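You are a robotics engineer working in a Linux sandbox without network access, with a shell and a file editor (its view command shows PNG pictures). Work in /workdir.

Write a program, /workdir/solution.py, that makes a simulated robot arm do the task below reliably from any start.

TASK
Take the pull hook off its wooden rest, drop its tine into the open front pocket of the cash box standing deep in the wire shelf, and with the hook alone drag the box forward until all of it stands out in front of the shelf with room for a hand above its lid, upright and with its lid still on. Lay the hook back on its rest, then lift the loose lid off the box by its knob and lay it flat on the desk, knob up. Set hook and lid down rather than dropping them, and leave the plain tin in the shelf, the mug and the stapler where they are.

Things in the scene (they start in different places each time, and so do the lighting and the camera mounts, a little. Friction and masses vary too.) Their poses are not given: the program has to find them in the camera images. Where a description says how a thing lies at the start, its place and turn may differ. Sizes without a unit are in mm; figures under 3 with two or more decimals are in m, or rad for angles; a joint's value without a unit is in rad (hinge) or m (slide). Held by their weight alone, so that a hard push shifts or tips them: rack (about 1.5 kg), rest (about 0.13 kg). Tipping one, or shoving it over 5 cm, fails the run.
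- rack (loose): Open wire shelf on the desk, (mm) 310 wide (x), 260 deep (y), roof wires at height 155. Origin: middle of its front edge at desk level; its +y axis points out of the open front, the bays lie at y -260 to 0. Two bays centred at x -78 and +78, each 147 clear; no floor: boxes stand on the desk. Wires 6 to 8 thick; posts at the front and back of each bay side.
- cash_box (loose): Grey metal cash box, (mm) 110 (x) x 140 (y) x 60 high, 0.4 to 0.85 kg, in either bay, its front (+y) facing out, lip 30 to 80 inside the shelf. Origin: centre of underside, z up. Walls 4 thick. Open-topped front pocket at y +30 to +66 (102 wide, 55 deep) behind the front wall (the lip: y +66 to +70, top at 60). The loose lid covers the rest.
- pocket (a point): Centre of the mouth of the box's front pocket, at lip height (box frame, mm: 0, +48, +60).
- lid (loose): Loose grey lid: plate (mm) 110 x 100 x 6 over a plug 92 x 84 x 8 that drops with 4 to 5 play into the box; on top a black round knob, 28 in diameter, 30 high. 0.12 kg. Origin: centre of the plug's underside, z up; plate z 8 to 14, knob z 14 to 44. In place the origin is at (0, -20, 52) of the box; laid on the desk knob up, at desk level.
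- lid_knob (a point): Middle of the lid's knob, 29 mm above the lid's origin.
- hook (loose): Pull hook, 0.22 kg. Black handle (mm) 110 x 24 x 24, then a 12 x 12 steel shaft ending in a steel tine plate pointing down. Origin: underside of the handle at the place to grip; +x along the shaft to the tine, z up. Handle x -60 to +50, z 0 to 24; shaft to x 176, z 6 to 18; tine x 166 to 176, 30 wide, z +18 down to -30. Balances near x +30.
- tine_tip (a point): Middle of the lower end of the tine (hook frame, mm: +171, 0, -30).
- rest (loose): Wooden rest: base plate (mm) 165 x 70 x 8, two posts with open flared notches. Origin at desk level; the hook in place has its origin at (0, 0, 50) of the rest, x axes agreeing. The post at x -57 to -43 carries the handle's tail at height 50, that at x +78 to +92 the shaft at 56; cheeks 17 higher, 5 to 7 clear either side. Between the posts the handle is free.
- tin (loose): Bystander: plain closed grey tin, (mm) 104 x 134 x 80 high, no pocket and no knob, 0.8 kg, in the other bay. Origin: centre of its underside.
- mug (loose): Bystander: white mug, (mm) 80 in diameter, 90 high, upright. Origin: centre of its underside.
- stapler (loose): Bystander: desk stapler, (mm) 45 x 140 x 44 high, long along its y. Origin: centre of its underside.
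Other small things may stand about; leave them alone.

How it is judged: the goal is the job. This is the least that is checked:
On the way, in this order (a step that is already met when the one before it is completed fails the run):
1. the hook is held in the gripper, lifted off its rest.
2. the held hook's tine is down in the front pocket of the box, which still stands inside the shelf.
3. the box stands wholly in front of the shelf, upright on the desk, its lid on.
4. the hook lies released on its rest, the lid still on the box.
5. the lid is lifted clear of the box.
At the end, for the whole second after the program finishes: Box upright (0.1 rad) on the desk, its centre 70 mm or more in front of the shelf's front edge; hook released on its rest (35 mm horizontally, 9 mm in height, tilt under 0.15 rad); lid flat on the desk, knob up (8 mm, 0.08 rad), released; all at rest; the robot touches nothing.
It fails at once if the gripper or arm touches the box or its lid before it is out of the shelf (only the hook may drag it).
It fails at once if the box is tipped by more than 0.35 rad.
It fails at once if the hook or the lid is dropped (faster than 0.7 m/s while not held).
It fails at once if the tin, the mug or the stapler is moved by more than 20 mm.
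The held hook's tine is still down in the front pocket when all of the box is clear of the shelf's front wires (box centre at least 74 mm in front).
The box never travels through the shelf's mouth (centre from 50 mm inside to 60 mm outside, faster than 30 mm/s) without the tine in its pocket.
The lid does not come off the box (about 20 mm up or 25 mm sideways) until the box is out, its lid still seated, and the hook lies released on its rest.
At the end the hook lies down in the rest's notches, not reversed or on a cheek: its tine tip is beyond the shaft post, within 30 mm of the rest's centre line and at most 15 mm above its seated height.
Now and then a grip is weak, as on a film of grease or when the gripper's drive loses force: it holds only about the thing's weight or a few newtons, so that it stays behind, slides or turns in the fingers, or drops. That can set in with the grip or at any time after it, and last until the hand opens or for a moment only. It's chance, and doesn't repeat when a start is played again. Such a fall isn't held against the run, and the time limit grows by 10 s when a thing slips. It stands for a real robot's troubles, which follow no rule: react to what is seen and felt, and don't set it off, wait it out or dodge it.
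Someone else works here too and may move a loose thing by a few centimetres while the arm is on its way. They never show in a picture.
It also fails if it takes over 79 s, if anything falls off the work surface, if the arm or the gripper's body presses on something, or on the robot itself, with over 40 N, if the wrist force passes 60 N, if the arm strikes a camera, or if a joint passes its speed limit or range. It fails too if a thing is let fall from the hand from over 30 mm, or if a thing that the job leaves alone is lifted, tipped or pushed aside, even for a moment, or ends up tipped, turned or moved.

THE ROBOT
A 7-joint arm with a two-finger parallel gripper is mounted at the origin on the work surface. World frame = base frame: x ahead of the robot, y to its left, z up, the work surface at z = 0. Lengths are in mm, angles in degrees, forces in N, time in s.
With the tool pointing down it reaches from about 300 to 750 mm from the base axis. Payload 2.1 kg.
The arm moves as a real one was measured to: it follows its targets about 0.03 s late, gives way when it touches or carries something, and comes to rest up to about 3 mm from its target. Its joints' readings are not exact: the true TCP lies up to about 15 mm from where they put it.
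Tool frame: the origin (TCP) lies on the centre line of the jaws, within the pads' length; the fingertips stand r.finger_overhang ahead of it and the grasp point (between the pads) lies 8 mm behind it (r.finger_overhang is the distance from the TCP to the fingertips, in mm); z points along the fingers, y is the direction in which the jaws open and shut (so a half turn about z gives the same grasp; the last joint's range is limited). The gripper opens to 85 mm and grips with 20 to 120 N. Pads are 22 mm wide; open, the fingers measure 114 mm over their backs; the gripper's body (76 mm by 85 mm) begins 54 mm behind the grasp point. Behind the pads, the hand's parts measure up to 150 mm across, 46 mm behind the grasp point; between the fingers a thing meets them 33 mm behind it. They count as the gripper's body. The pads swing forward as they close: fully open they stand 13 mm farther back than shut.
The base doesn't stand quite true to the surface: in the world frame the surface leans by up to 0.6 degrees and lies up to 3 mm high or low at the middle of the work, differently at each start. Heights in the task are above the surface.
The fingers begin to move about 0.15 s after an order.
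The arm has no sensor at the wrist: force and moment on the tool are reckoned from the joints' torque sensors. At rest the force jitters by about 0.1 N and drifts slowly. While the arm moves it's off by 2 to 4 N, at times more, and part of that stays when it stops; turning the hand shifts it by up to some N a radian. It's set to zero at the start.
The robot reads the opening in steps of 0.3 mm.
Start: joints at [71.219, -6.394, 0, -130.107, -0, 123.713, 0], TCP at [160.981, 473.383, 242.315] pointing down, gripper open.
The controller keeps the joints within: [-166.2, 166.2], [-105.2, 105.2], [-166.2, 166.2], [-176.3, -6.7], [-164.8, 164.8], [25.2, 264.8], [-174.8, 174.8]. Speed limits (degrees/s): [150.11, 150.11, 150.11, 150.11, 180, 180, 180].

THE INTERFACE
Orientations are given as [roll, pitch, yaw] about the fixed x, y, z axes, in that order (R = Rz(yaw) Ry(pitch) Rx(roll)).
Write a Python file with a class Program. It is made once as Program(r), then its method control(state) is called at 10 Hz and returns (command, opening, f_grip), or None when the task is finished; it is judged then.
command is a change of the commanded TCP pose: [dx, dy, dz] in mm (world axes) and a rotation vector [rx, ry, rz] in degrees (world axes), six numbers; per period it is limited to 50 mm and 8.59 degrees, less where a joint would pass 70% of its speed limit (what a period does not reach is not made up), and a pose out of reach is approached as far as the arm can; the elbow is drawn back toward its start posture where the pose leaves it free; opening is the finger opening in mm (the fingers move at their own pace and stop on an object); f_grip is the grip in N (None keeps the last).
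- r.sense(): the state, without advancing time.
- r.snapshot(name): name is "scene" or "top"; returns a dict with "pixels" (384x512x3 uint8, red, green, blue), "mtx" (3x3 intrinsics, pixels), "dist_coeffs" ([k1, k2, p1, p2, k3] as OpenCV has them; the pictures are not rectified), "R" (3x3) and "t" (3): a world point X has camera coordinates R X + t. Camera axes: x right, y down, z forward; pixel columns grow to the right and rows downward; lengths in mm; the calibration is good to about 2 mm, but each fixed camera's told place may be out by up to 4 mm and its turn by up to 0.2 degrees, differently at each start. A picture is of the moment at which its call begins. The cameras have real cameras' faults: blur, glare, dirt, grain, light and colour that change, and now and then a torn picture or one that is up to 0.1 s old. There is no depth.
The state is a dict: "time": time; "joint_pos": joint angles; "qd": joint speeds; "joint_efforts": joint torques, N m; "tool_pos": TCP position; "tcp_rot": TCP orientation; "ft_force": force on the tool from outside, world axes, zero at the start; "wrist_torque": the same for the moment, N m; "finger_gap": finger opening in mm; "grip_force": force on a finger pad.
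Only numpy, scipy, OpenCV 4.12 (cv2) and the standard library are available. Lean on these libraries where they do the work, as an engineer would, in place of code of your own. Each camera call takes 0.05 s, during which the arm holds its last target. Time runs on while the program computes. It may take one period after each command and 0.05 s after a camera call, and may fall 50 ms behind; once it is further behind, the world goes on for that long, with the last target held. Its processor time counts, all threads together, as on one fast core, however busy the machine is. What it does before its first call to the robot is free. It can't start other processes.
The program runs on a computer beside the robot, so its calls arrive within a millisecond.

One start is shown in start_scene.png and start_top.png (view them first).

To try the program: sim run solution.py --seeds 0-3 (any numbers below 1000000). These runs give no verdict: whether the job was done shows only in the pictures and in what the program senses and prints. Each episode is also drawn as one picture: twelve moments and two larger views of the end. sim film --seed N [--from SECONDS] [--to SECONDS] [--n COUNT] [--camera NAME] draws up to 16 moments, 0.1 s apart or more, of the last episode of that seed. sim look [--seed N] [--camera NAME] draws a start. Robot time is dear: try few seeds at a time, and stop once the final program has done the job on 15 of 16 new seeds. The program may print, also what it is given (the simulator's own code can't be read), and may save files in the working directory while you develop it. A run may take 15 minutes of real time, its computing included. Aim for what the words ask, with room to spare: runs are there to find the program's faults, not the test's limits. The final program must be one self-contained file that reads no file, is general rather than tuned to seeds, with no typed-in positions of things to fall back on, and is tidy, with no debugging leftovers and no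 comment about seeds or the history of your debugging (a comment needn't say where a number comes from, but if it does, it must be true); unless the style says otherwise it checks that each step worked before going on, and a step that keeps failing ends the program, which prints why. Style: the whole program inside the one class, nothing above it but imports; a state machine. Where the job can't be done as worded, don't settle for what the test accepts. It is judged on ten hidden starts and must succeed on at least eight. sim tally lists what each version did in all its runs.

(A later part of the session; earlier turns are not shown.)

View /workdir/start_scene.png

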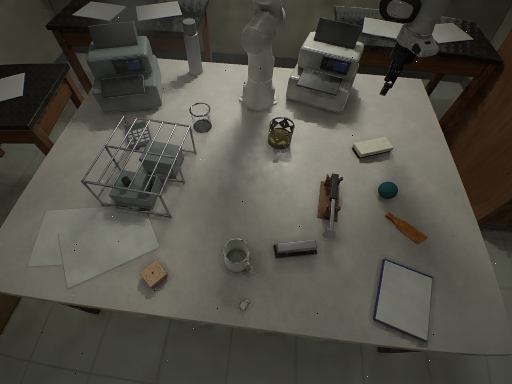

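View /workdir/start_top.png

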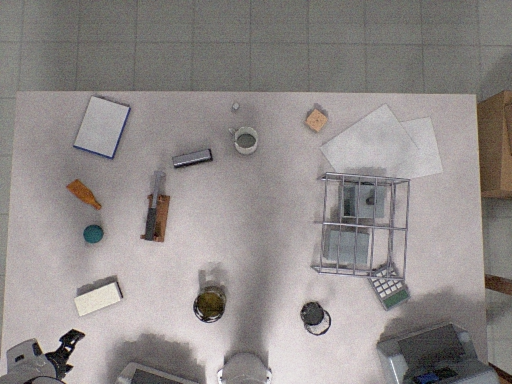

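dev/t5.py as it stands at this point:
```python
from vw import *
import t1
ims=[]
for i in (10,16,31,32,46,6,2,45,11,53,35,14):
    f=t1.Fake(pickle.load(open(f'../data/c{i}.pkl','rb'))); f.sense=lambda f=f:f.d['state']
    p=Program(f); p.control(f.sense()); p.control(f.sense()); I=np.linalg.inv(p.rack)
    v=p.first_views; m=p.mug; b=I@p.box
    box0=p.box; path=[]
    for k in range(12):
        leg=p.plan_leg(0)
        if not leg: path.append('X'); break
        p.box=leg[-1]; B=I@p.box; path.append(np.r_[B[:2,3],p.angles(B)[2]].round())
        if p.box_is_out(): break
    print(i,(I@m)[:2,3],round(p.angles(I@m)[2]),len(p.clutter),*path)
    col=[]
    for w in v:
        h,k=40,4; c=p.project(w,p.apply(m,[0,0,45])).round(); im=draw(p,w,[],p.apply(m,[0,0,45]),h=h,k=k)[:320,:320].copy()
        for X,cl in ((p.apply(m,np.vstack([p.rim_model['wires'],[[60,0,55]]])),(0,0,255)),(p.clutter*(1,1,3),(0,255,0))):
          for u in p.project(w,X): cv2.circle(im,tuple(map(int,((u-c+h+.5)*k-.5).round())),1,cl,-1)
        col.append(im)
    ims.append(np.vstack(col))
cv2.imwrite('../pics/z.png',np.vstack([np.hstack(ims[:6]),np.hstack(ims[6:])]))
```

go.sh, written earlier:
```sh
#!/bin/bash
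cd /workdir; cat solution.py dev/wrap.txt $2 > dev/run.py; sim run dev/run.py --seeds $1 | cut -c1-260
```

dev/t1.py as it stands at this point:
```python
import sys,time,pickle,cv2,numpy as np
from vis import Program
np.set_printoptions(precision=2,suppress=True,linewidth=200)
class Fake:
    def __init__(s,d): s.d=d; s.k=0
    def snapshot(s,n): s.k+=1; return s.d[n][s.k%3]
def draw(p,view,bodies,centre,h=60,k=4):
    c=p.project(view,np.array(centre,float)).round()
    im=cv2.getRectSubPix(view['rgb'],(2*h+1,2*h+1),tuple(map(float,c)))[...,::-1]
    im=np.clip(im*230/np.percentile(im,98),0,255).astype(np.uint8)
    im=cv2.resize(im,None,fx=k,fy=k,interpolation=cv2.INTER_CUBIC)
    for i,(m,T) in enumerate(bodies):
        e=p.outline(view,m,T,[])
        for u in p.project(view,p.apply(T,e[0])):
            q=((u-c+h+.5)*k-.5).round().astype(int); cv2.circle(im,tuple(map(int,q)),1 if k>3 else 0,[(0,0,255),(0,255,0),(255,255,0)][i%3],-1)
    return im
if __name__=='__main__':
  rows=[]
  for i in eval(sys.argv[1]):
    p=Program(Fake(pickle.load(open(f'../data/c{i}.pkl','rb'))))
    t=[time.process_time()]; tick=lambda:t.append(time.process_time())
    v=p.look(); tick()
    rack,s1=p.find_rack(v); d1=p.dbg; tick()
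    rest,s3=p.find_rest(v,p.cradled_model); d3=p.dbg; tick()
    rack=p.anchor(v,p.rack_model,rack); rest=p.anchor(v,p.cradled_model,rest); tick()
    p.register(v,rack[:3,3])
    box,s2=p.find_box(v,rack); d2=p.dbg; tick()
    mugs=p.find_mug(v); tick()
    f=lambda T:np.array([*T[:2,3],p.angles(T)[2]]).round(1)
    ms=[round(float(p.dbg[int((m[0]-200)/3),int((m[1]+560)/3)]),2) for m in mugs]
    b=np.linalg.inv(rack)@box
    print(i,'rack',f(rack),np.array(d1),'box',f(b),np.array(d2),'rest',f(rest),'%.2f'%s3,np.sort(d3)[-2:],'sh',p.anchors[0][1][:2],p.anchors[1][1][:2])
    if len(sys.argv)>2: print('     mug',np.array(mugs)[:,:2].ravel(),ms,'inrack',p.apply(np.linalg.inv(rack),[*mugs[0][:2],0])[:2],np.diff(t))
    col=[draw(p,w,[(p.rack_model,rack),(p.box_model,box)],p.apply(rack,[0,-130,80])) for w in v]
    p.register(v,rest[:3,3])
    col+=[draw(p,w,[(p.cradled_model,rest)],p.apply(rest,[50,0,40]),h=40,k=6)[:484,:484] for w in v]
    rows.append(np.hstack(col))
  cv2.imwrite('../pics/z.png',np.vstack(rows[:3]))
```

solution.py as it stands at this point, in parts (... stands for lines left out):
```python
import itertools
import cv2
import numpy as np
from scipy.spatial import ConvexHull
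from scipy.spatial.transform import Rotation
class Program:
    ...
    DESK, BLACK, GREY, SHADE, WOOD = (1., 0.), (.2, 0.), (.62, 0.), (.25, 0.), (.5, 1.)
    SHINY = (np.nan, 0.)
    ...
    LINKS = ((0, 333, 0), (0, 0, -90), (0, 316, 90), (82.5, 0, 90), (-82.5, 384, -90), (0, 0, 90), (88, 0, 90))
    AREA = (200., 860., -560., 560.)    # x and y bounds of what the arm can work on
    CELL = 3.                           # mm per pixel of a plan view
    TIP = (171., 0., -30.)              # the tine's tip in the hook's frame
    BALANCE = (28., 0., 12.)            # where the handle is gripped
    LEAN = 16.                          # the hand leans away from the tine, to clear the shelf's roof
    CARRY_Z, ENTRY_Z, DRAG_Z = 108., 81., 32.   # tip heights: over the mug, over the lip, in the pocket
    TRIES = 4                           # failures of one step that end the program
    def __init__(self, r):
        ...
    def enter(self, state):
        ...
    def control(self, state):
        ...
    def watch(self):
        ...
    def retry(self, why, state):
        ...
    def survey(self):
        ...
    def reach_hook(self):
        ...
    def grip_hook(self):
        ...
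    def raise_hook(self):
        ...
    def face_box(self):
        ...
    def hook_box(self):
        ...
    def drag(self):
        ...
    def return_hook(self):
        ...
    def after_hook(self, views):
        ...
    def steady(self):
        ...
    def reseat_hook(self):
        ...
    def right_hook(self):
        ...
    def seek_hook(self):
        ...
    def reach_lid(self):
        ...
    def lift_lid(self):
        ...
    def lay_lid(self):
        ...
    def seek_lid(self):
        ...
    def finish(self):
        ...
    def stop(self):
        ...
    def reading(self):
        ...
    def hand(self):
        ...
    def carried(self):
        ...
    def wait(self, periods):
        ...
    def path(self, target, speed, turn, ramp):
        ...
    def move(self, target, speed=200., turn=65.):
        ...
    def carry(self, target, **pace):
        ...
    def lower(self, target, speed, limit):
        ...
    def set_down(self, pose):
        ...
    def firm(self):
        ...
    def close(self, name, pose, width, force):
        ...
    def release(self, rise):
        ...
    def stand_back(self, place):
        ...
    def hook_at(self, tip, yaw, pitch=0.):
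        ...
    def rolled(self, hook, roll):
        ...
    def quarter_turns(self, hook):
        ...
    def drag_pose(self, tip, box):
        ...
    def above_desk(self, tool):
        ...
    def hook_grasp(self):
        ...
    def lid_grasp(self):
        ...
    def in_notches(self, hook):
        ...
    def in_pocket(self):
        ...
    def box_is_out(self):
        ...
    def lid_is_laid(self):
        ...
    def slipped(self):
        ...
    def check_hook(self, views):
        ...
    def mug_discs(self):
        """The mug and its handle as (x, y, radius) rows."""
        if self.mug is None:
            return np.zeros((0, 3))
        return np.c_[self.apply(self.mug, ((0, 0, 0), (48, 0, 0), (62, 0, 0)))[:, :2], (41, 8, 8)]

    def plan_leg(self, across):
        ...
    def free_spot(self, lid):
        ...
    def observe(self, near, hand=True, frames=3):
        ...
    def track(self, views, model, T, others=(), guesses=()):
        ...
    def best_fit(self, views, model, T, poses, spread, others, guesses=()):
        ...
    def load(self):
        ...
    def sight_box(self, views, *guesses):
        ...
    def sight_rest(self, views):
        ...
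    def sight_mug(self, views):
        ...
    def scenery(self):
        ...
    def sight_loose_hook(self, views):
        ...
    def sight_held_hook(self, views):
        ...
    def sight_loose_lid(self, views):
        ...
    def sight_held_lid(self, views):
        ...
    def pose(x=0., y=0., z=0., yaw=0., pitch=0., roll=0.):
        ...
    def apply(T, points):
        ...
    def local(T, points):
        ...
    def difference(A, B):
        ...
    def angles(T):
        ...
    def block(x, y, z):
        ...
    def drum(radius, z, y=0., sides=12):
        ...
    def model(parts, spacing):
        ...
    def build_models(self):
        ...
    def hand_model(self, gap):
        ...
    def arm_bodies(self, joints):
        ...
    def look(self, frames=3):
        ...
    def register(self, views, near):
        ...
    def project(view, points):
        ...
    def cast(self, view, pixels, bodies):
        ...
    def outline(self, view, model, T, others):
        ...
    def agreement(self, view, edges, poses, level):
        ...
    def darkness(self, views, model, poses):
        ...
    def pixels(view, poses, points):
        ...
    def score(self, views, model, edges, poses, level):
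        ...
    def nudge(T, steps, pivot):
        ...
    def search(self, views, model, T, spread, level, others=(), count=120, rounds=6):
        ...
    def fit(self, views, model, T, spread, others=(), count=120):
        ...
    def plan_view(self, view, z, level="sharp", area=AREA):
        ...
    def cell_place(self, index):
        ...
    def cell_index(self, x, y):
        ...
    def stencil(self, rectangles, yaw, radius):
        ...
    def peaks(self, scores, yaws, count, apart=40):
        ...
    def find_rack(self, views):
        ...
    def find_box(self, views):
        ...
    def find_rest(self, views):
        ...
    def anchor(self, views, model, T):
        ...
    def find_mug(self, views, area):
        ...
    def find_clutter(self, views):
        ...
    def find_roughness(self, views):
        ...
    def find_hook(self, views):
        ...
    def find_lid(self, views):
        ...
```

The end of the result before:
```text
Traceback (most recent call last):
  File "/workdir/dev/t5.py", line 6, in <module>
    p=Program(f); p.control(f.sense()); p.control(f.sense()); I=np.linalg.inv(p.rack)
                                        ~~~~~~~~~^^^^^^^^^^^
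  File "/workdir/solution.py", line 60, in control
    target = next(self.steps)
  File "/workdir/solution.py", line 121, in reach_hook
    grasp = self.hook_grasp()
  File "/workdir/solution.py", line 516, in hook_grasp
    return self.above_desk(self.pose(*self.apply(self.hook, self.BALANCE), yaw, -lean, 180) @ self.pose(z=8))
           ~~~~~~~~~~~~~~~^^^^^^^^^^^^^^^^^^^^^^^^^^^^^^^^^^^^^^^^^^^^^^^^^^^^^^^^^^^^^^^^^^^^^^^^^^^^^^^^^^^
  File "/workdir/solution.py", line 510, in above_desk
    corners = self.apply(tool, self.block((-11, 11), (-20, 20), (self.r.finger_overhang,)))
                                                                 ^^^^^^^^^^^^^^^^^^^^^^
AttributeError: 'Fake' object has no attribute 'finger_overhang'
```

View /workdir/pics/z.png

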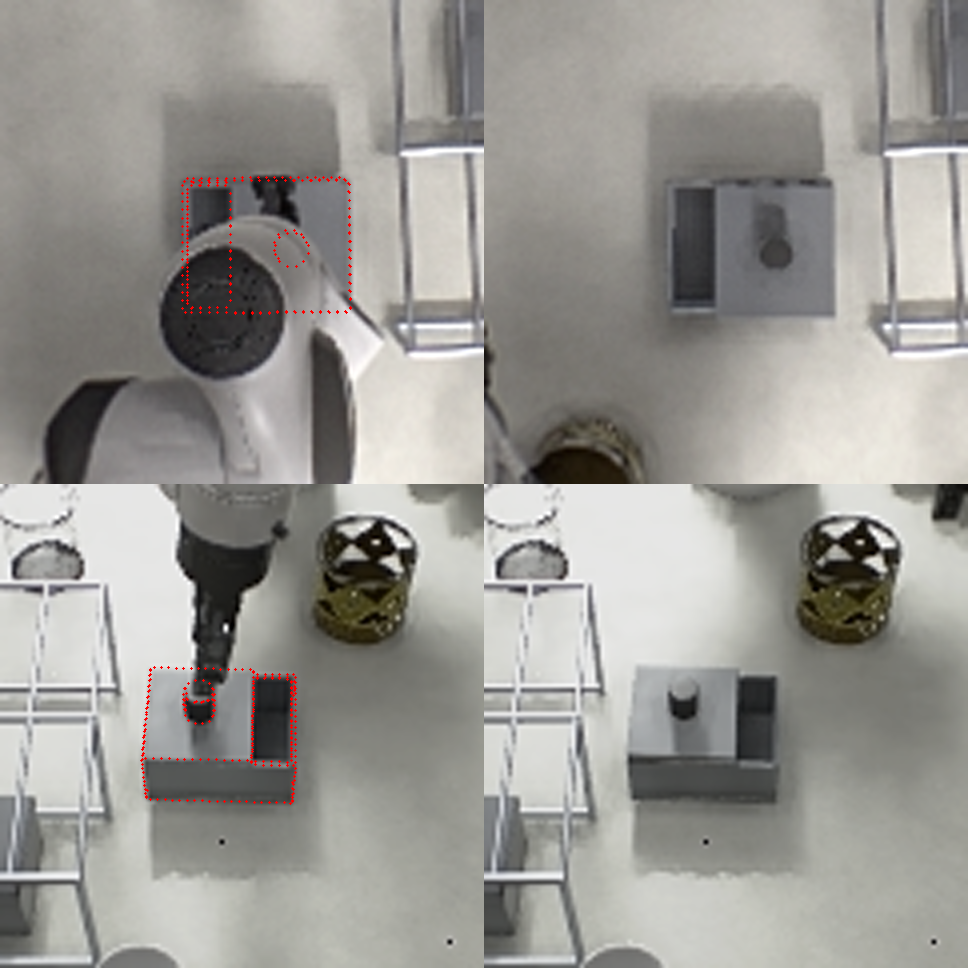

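```bash
cd /workdir/dev; sed -i 's/^class Fake:/class Fake:\n    finger_overhang=11./' t1.py; python3 t5.py
```

View /workdir/pics/z.png

```text
10 [128.7  84.6] 69 213 [ 64. -70.   8.] [ 53. -37.  12.] [41. -5. 14.] [33. 29. 14.] [26. 63. 13.] [13. 96. 16.] [ -2. 120.  20.]
16 [154.7  76.3] 119 225 [ 73. -67.  -2.] [ 64. -36.   4.] [53. -4.  8.] [47. 31.  9.] [45. 66.  7.] [34. 98. 11.] [ 35. 112.   9.]
31 [146.4 125.9] 163 204 [ 89. -74. -10.] [ 86. -40.  -5.] [ 73. -14.   3.] [58. 14. 11.] [41. 42. 17.] [28. 75. 18.] [ 15. 107.  20.] [  5. 123.  22.]
32 [179.   94.9] 158 170 [ 83. -79.  -3.] [ 74. -47.   3.] [ 69. -12.   5.] [58. 20.  9.] [52. 54.  9.] [45. 88. 10.] [ 29. 117.  16.]
46 [177.8  75.7] 37 246 [ 74. -90.   3.] [ 83. -58.  -3.] [ 69. -31.   5.] [68.  4.  4.] [62. 38.  6.] [61. 73.  5.] [ 55. 107.   6.]
6 [118.6 162.5] 49 196 [-71. -38.  -0.] [-71.  42.  -0.] [-71. 112.  -0.]
2 [267.  178.1] 29 213 [ 78. -37.  -2.] [78. 43. -1.] [ 79. 113.  -1.]
45 [214.1  49.9] 59 148 [-74. -53.   1.] [-74.  27.   1.] [-75. 107.   0.]
11 [214.8 148.8] 134 11 [-79. -22.  -2.] [-78.  58.  -1.] [-78. 113.  -1.]
53 [273.4  58.1] 134 299 [ 77. -64.   3.] [75. 16.  2.] [75. 96.  1.] [ 74. 116.   1.]
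35 [230.7 124.6] 120 236 [ 84. -55.  -2.] [85. 25. -1.] [ 86. 105.  -1.]
14 [138.3 138.5] 27 261 [-76. -42.   1.] [-77.  38.   0.] [-77. 113.   0.]
```

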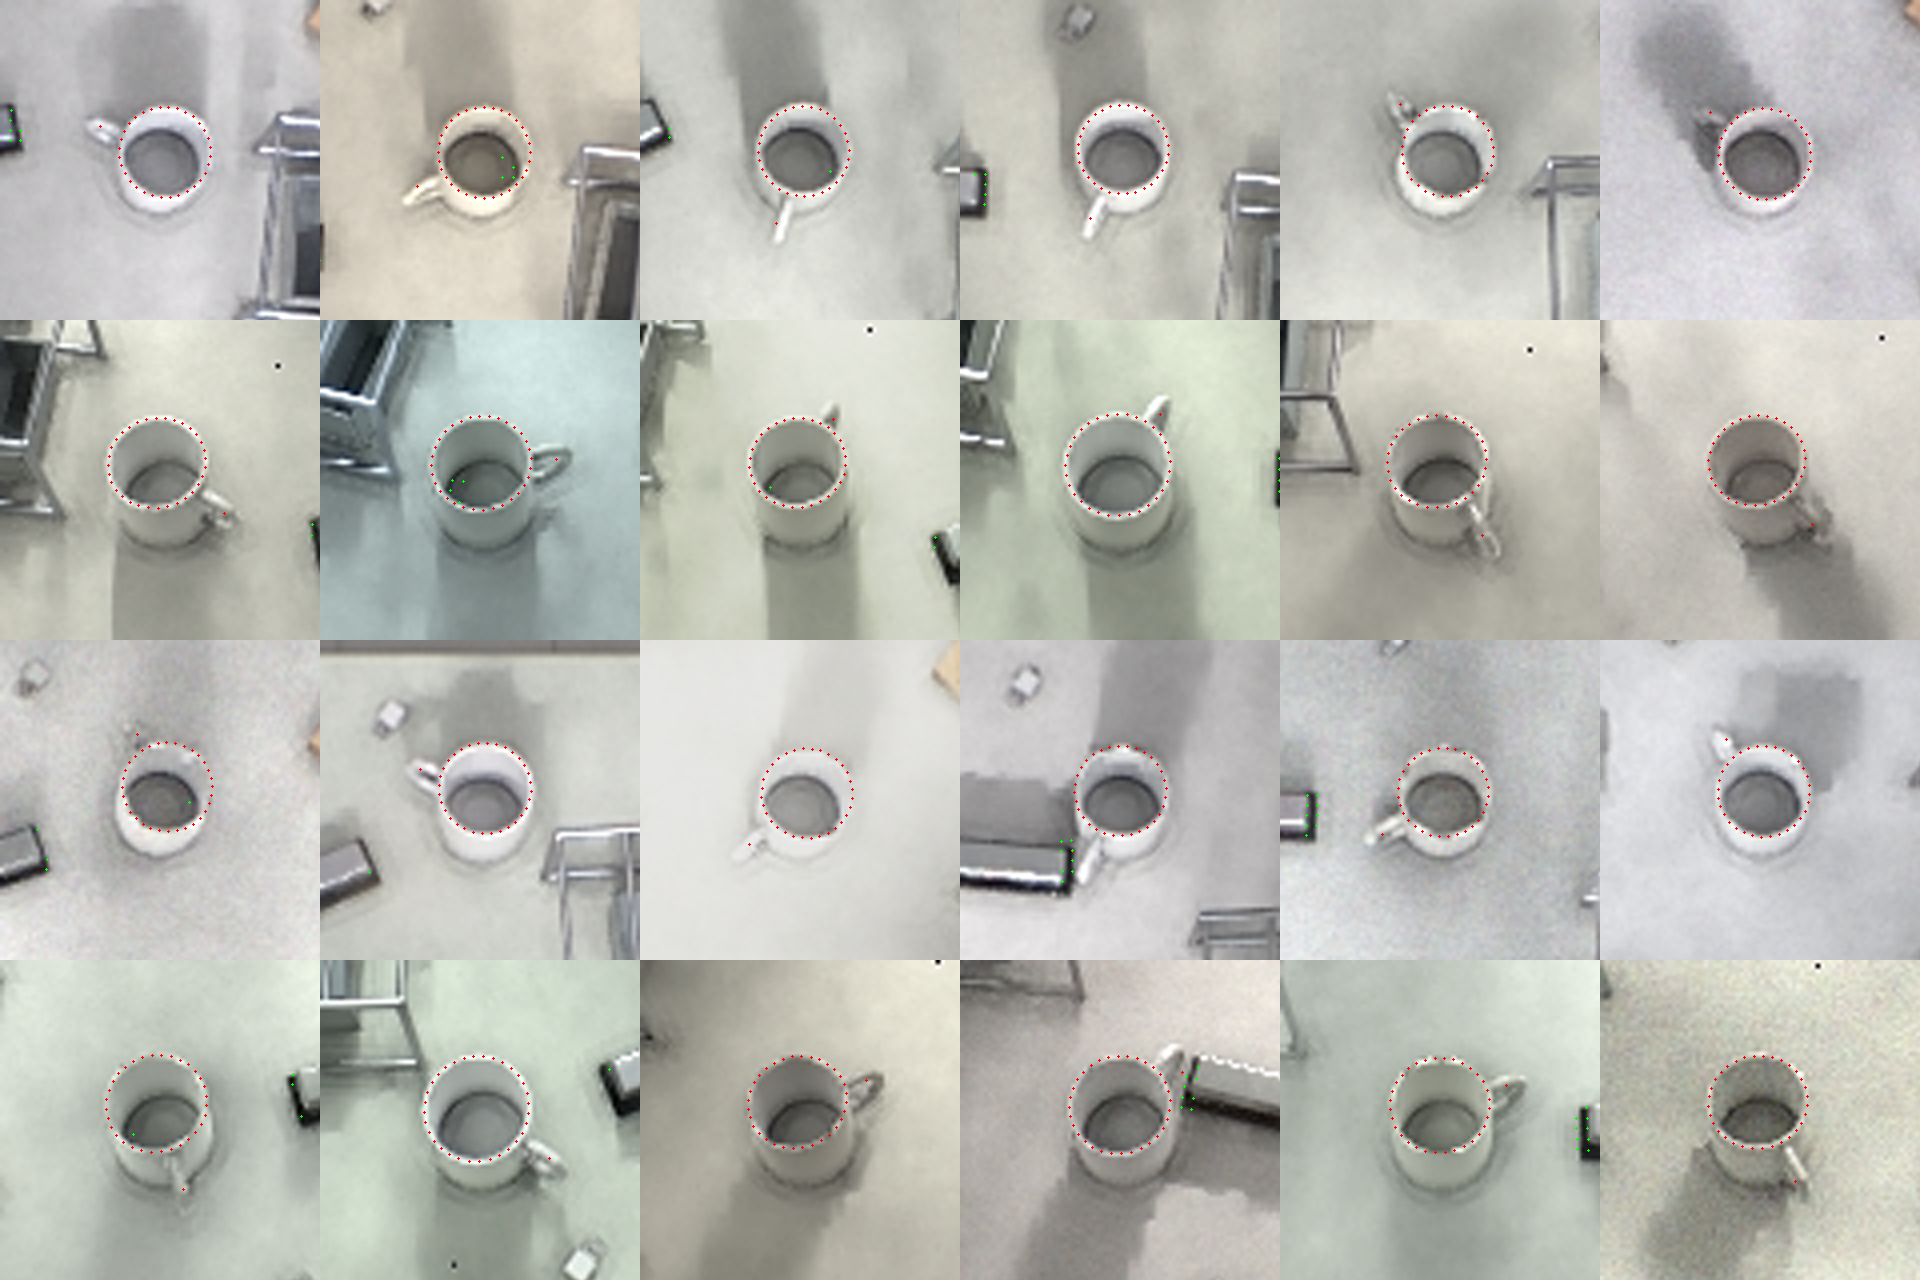

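```bash
cd /workdir; sed -i 's/(48, 0, 0), (62, 0, 0)/(51, 0, 0), (66, 0, 0)/' solution.py; dev/go.sh 16,31,32; sim tally | tail -2; for f in data/run_*.txt; do echo $f; grep -E "lower|leg" $f | cut -c1-170; done
```

```text
seed 16: ran (42.33 s, 2.02 s of it while the program computed)
  peaks (forces smoothed over 0.04 s; joint_speed as a share of its limit): {'wrist_N': 6.63, 'joint_speed': 0.36}
  printed:
    Done: the box is out, the hook is on its rest and the lid lies on the desk
    log 15995_345 t=41.0 min grip 59
seed 31: ran (44.54 s, 2.34 s of it while the program computed)
  peaks (forces smoothed over 0.04 s; joint_speed as a share of its limit): {'wrist_N': 6.95, 'joint_speed': 0.54}
  printed:
    Done: the box is out, the hook is on its rest and the lid lies on the desk
    log 15996_503 t=43.2 min grip 59
seed 32: ran (42.02 s, 2.12 s of it while the program computed)
  peaks (forces smoothed over 0.04 s; joint_speed as a share of its limit): {'wrist_N': 7.39, 'joint_speed': 0.43}
  printed:
    Done: the box is out, the hook is on its rest and the lid lies on the desk
    log 15997_406 t=40.7 min grip 59
seed 16 drawn, picture: /workdir/pics/film_71_16.png
seed 31 drawn, picture: /workdir/pics/film_71_31.png
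seed 32 drawn, picture: /workdir/pics/film_71_32.png
3 run
version 6, dev/run.py: 3 runs, on seeds 16,31-32; peak wrist force 7 N, highest fall 7 mm, largest shift of a thing to be left alone 0 mm
The program as it stands hasn't run.
data/run_15995_345.txt
  lower False short by -1.6 Fz [-1.1  0.7  0.  -1.8 -0.4  0.3  1.  -0.5  0.5  1.9  0.2  0.2] 
  lower False short by -1.6 Fz [-3.8 -4.1 -3.6 -2.1 -0.5 -2.6 -2.6 -2.5 -1.1 -1.4  0.1 -1.1] thing z 74.4
  leg from [  76.8 -107.3    0.    -0.    -0.     6.3] across -1 to [ 73.6 -27.6   0.    0.    0.    3.3] mug [312.6 112.5  -0.    0.    0.  130.2]
  leg from [ 71.9 -28.7   0.    0.    0.    5.9] across 1 to [69.9 51.2 -0.   0.   0.   4. ] mug [312.6 112.5  -0.    0.    0.  130.2]
  leg from [69.5 48.4 -0.   0.   0.   4.6] across 2 to [ 68.5 113.4  -0.    0.    0.    3.7] mug [312.6 112.5  -0.    0.    0.  130.2]
  lower False short by -1.7 Fz [-1.5 -1.7 -2.2 -1.5 -1.1 -1.2 -1.3 -0.2 -3.  -1.6 -2.  -2. ] thing z 61.5
  lower True short by 11.3 Fz [-2.  -2.2 -1.8 -2.7 -2.3 -1.6 -2.7 -3.1 -1.3  5.6  5.2  3.3] thing z 49.3
  lower False short by -1.0 Fz [ 1.4  1.8 -0.6  1.2  0.9  1.4  0.4  1.6  1.5 -0.1  0.5  0.9] 
  lower False short by -1.7 Fz [-0.5 -1.1 -0.4 -1.2 -0.9 -0.   0.3  0.1  0.1  0.  -0.5 -2. ] thing z 11.3
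  lower True short by 12.6 Fz [-2.  -1.8 -1.7 -0.5 -0.2  0.2 -1.3 -0.9  3.5  7.8  7.3  4.2] thing z 0.6
data/run_15996_503.txt
  lower False short by -1.4 Fz [ 0.7 -0.2 -0.3  0.9 -0.4  2.8  0.7  1.6  0.4  2.5  0.7  0.9] 
  lower False short by -2.0 Fz [-2.6 -3.4 -2.1 -0.2 -0.4 -0.6 -0.1 -1.1 -2.1  0.1  0.2 -0.7] thing z 74.1
  leg from [  82.9 -135.1   -0.     0.    -0.    -4.9] across -2 to [ 84.4 -55.1  -0.    0.    0.   -3.5] mug [230.8 124.8  -0.    0.    0.  112.1]
  leg from [ 86.3 -54.4  -0.   -0.    0.   -2. ] across -3 to [85.9 25.6 -0.   0.   0.  -2.4] mug [230.8 124.8  -0.    0.    0.  112.1]
  leg from [87.4 24.7 -0.   0.  -0.  -0. ] across -1 to [ 86.9 104.6   0.    0.    0.   -0.5] mug [230.8 124.8  -0.    0.    0.  112.1]
  leg from [ 87.9 102.5  -0.    0.   -0.    1. ] across -1 to [ 87.8 112.5  -0.    0.    0.    0.9] mug [230.8 124.8  -0.    0.    0.  112.1]
  lower False short by -1.7 Fz [-1.  -1.4 -1.5 -2.4 -0.8 -3.  -1.8 -1.7 -0.9 -1.6 -2.2 -2.4] thing z 61.3
  lower True short by 15.0 Fz [-1.6 -2.2 -2.4 -1.8 -0.3 -1.4  0.4 -1.   1.6  4.9  4.7  3.7] thing z 52.9
  lower False short by -1.3 Fz [-0.  -0.2 -0.1  1.7  2.3  0.7  0.6  1.5  2.   0.8  0.6  1.3] 
  lower False short by -0.6 Fz [ 0.9  0.9  0.7  0.8  0.4  0.  -1.  -0.7 -1.1  1.1 -2.3 -2.3] thing z 12.4
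  lower True short by 13.5 Fz [-2.3 -2.3 -1.2 -1.3 -1.5 -2.8 -2.3 -2.5  2.5  5.7  5.8  5. ] thing z 1.5
data/run_15997_406.txt
  lower False short by -1.5 Fz [-0.8  0.7  0.9 -2.4  0.3  1.8  0.   1.2  0.3  0.5  0.2 -0.7] 
  lower False short by -1.5 Fz [-3.7 -2.9 -0.6  0.1 -1.7 -1.9 -1.3 -1.6 -2.3 -1.5 -1.4 -0.3] thing z 74.6
  leg from [ -73.8 -100.    -0.    -0.    -0.     1.4] across -2 to [-75.2 -20.   -0.    0.    0.    0.1] mug [288.1 162.5  -0.   -0.    0.   50.2]
  leg from [-78.1 -21.4   0.    0.    0.    1.7] across 0 to [-78.8  58.5   0.    0.    0.    1. ] mug [288.1 162.5  -0.   -0.    0.   50.2]
  leg from [-77.   57.1   0.   -0.    0.    3.8] across 1 to [-78.  112.    0.    0.    0.    2.9] mug [288.1 162.5  -0.   -0.    0.   50.2]
  lower False short by -1.6 Fz [-3.  -2.9 -2.9 -2.9 -1.6 -3.1 -1.6 -1.4 -2.  -1.  -1.7 -1.4] thing z 61.5
  lower True short by 16.8 Fz [-2.  -1.  -1.7 -1.4 -2.3 -1.5 -1.9 -2.1  0.1  5.8  5.7  4.1] thing z 54.7
  lower False short by -0.9 Fz [ 1.3  0.2 -2.   2.3  1.   1.5  0.6  0.5  1.5  0.7  0.4 -0. ] 
  lower False short by -1.0 Fz [-1.4 -0.2  0.3  1.   1.5  0.8 -1.3 -1.9  0.5 -0.4 -0.2 -1.6] thing z 12.0
  lower True short by 7.9 Fz [ 0.5 -0.1 -0.2 -1.2 -1.  -0.3  0.3  5.4  2.3  7.7  8.4  6.3] thing z -4.1
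```

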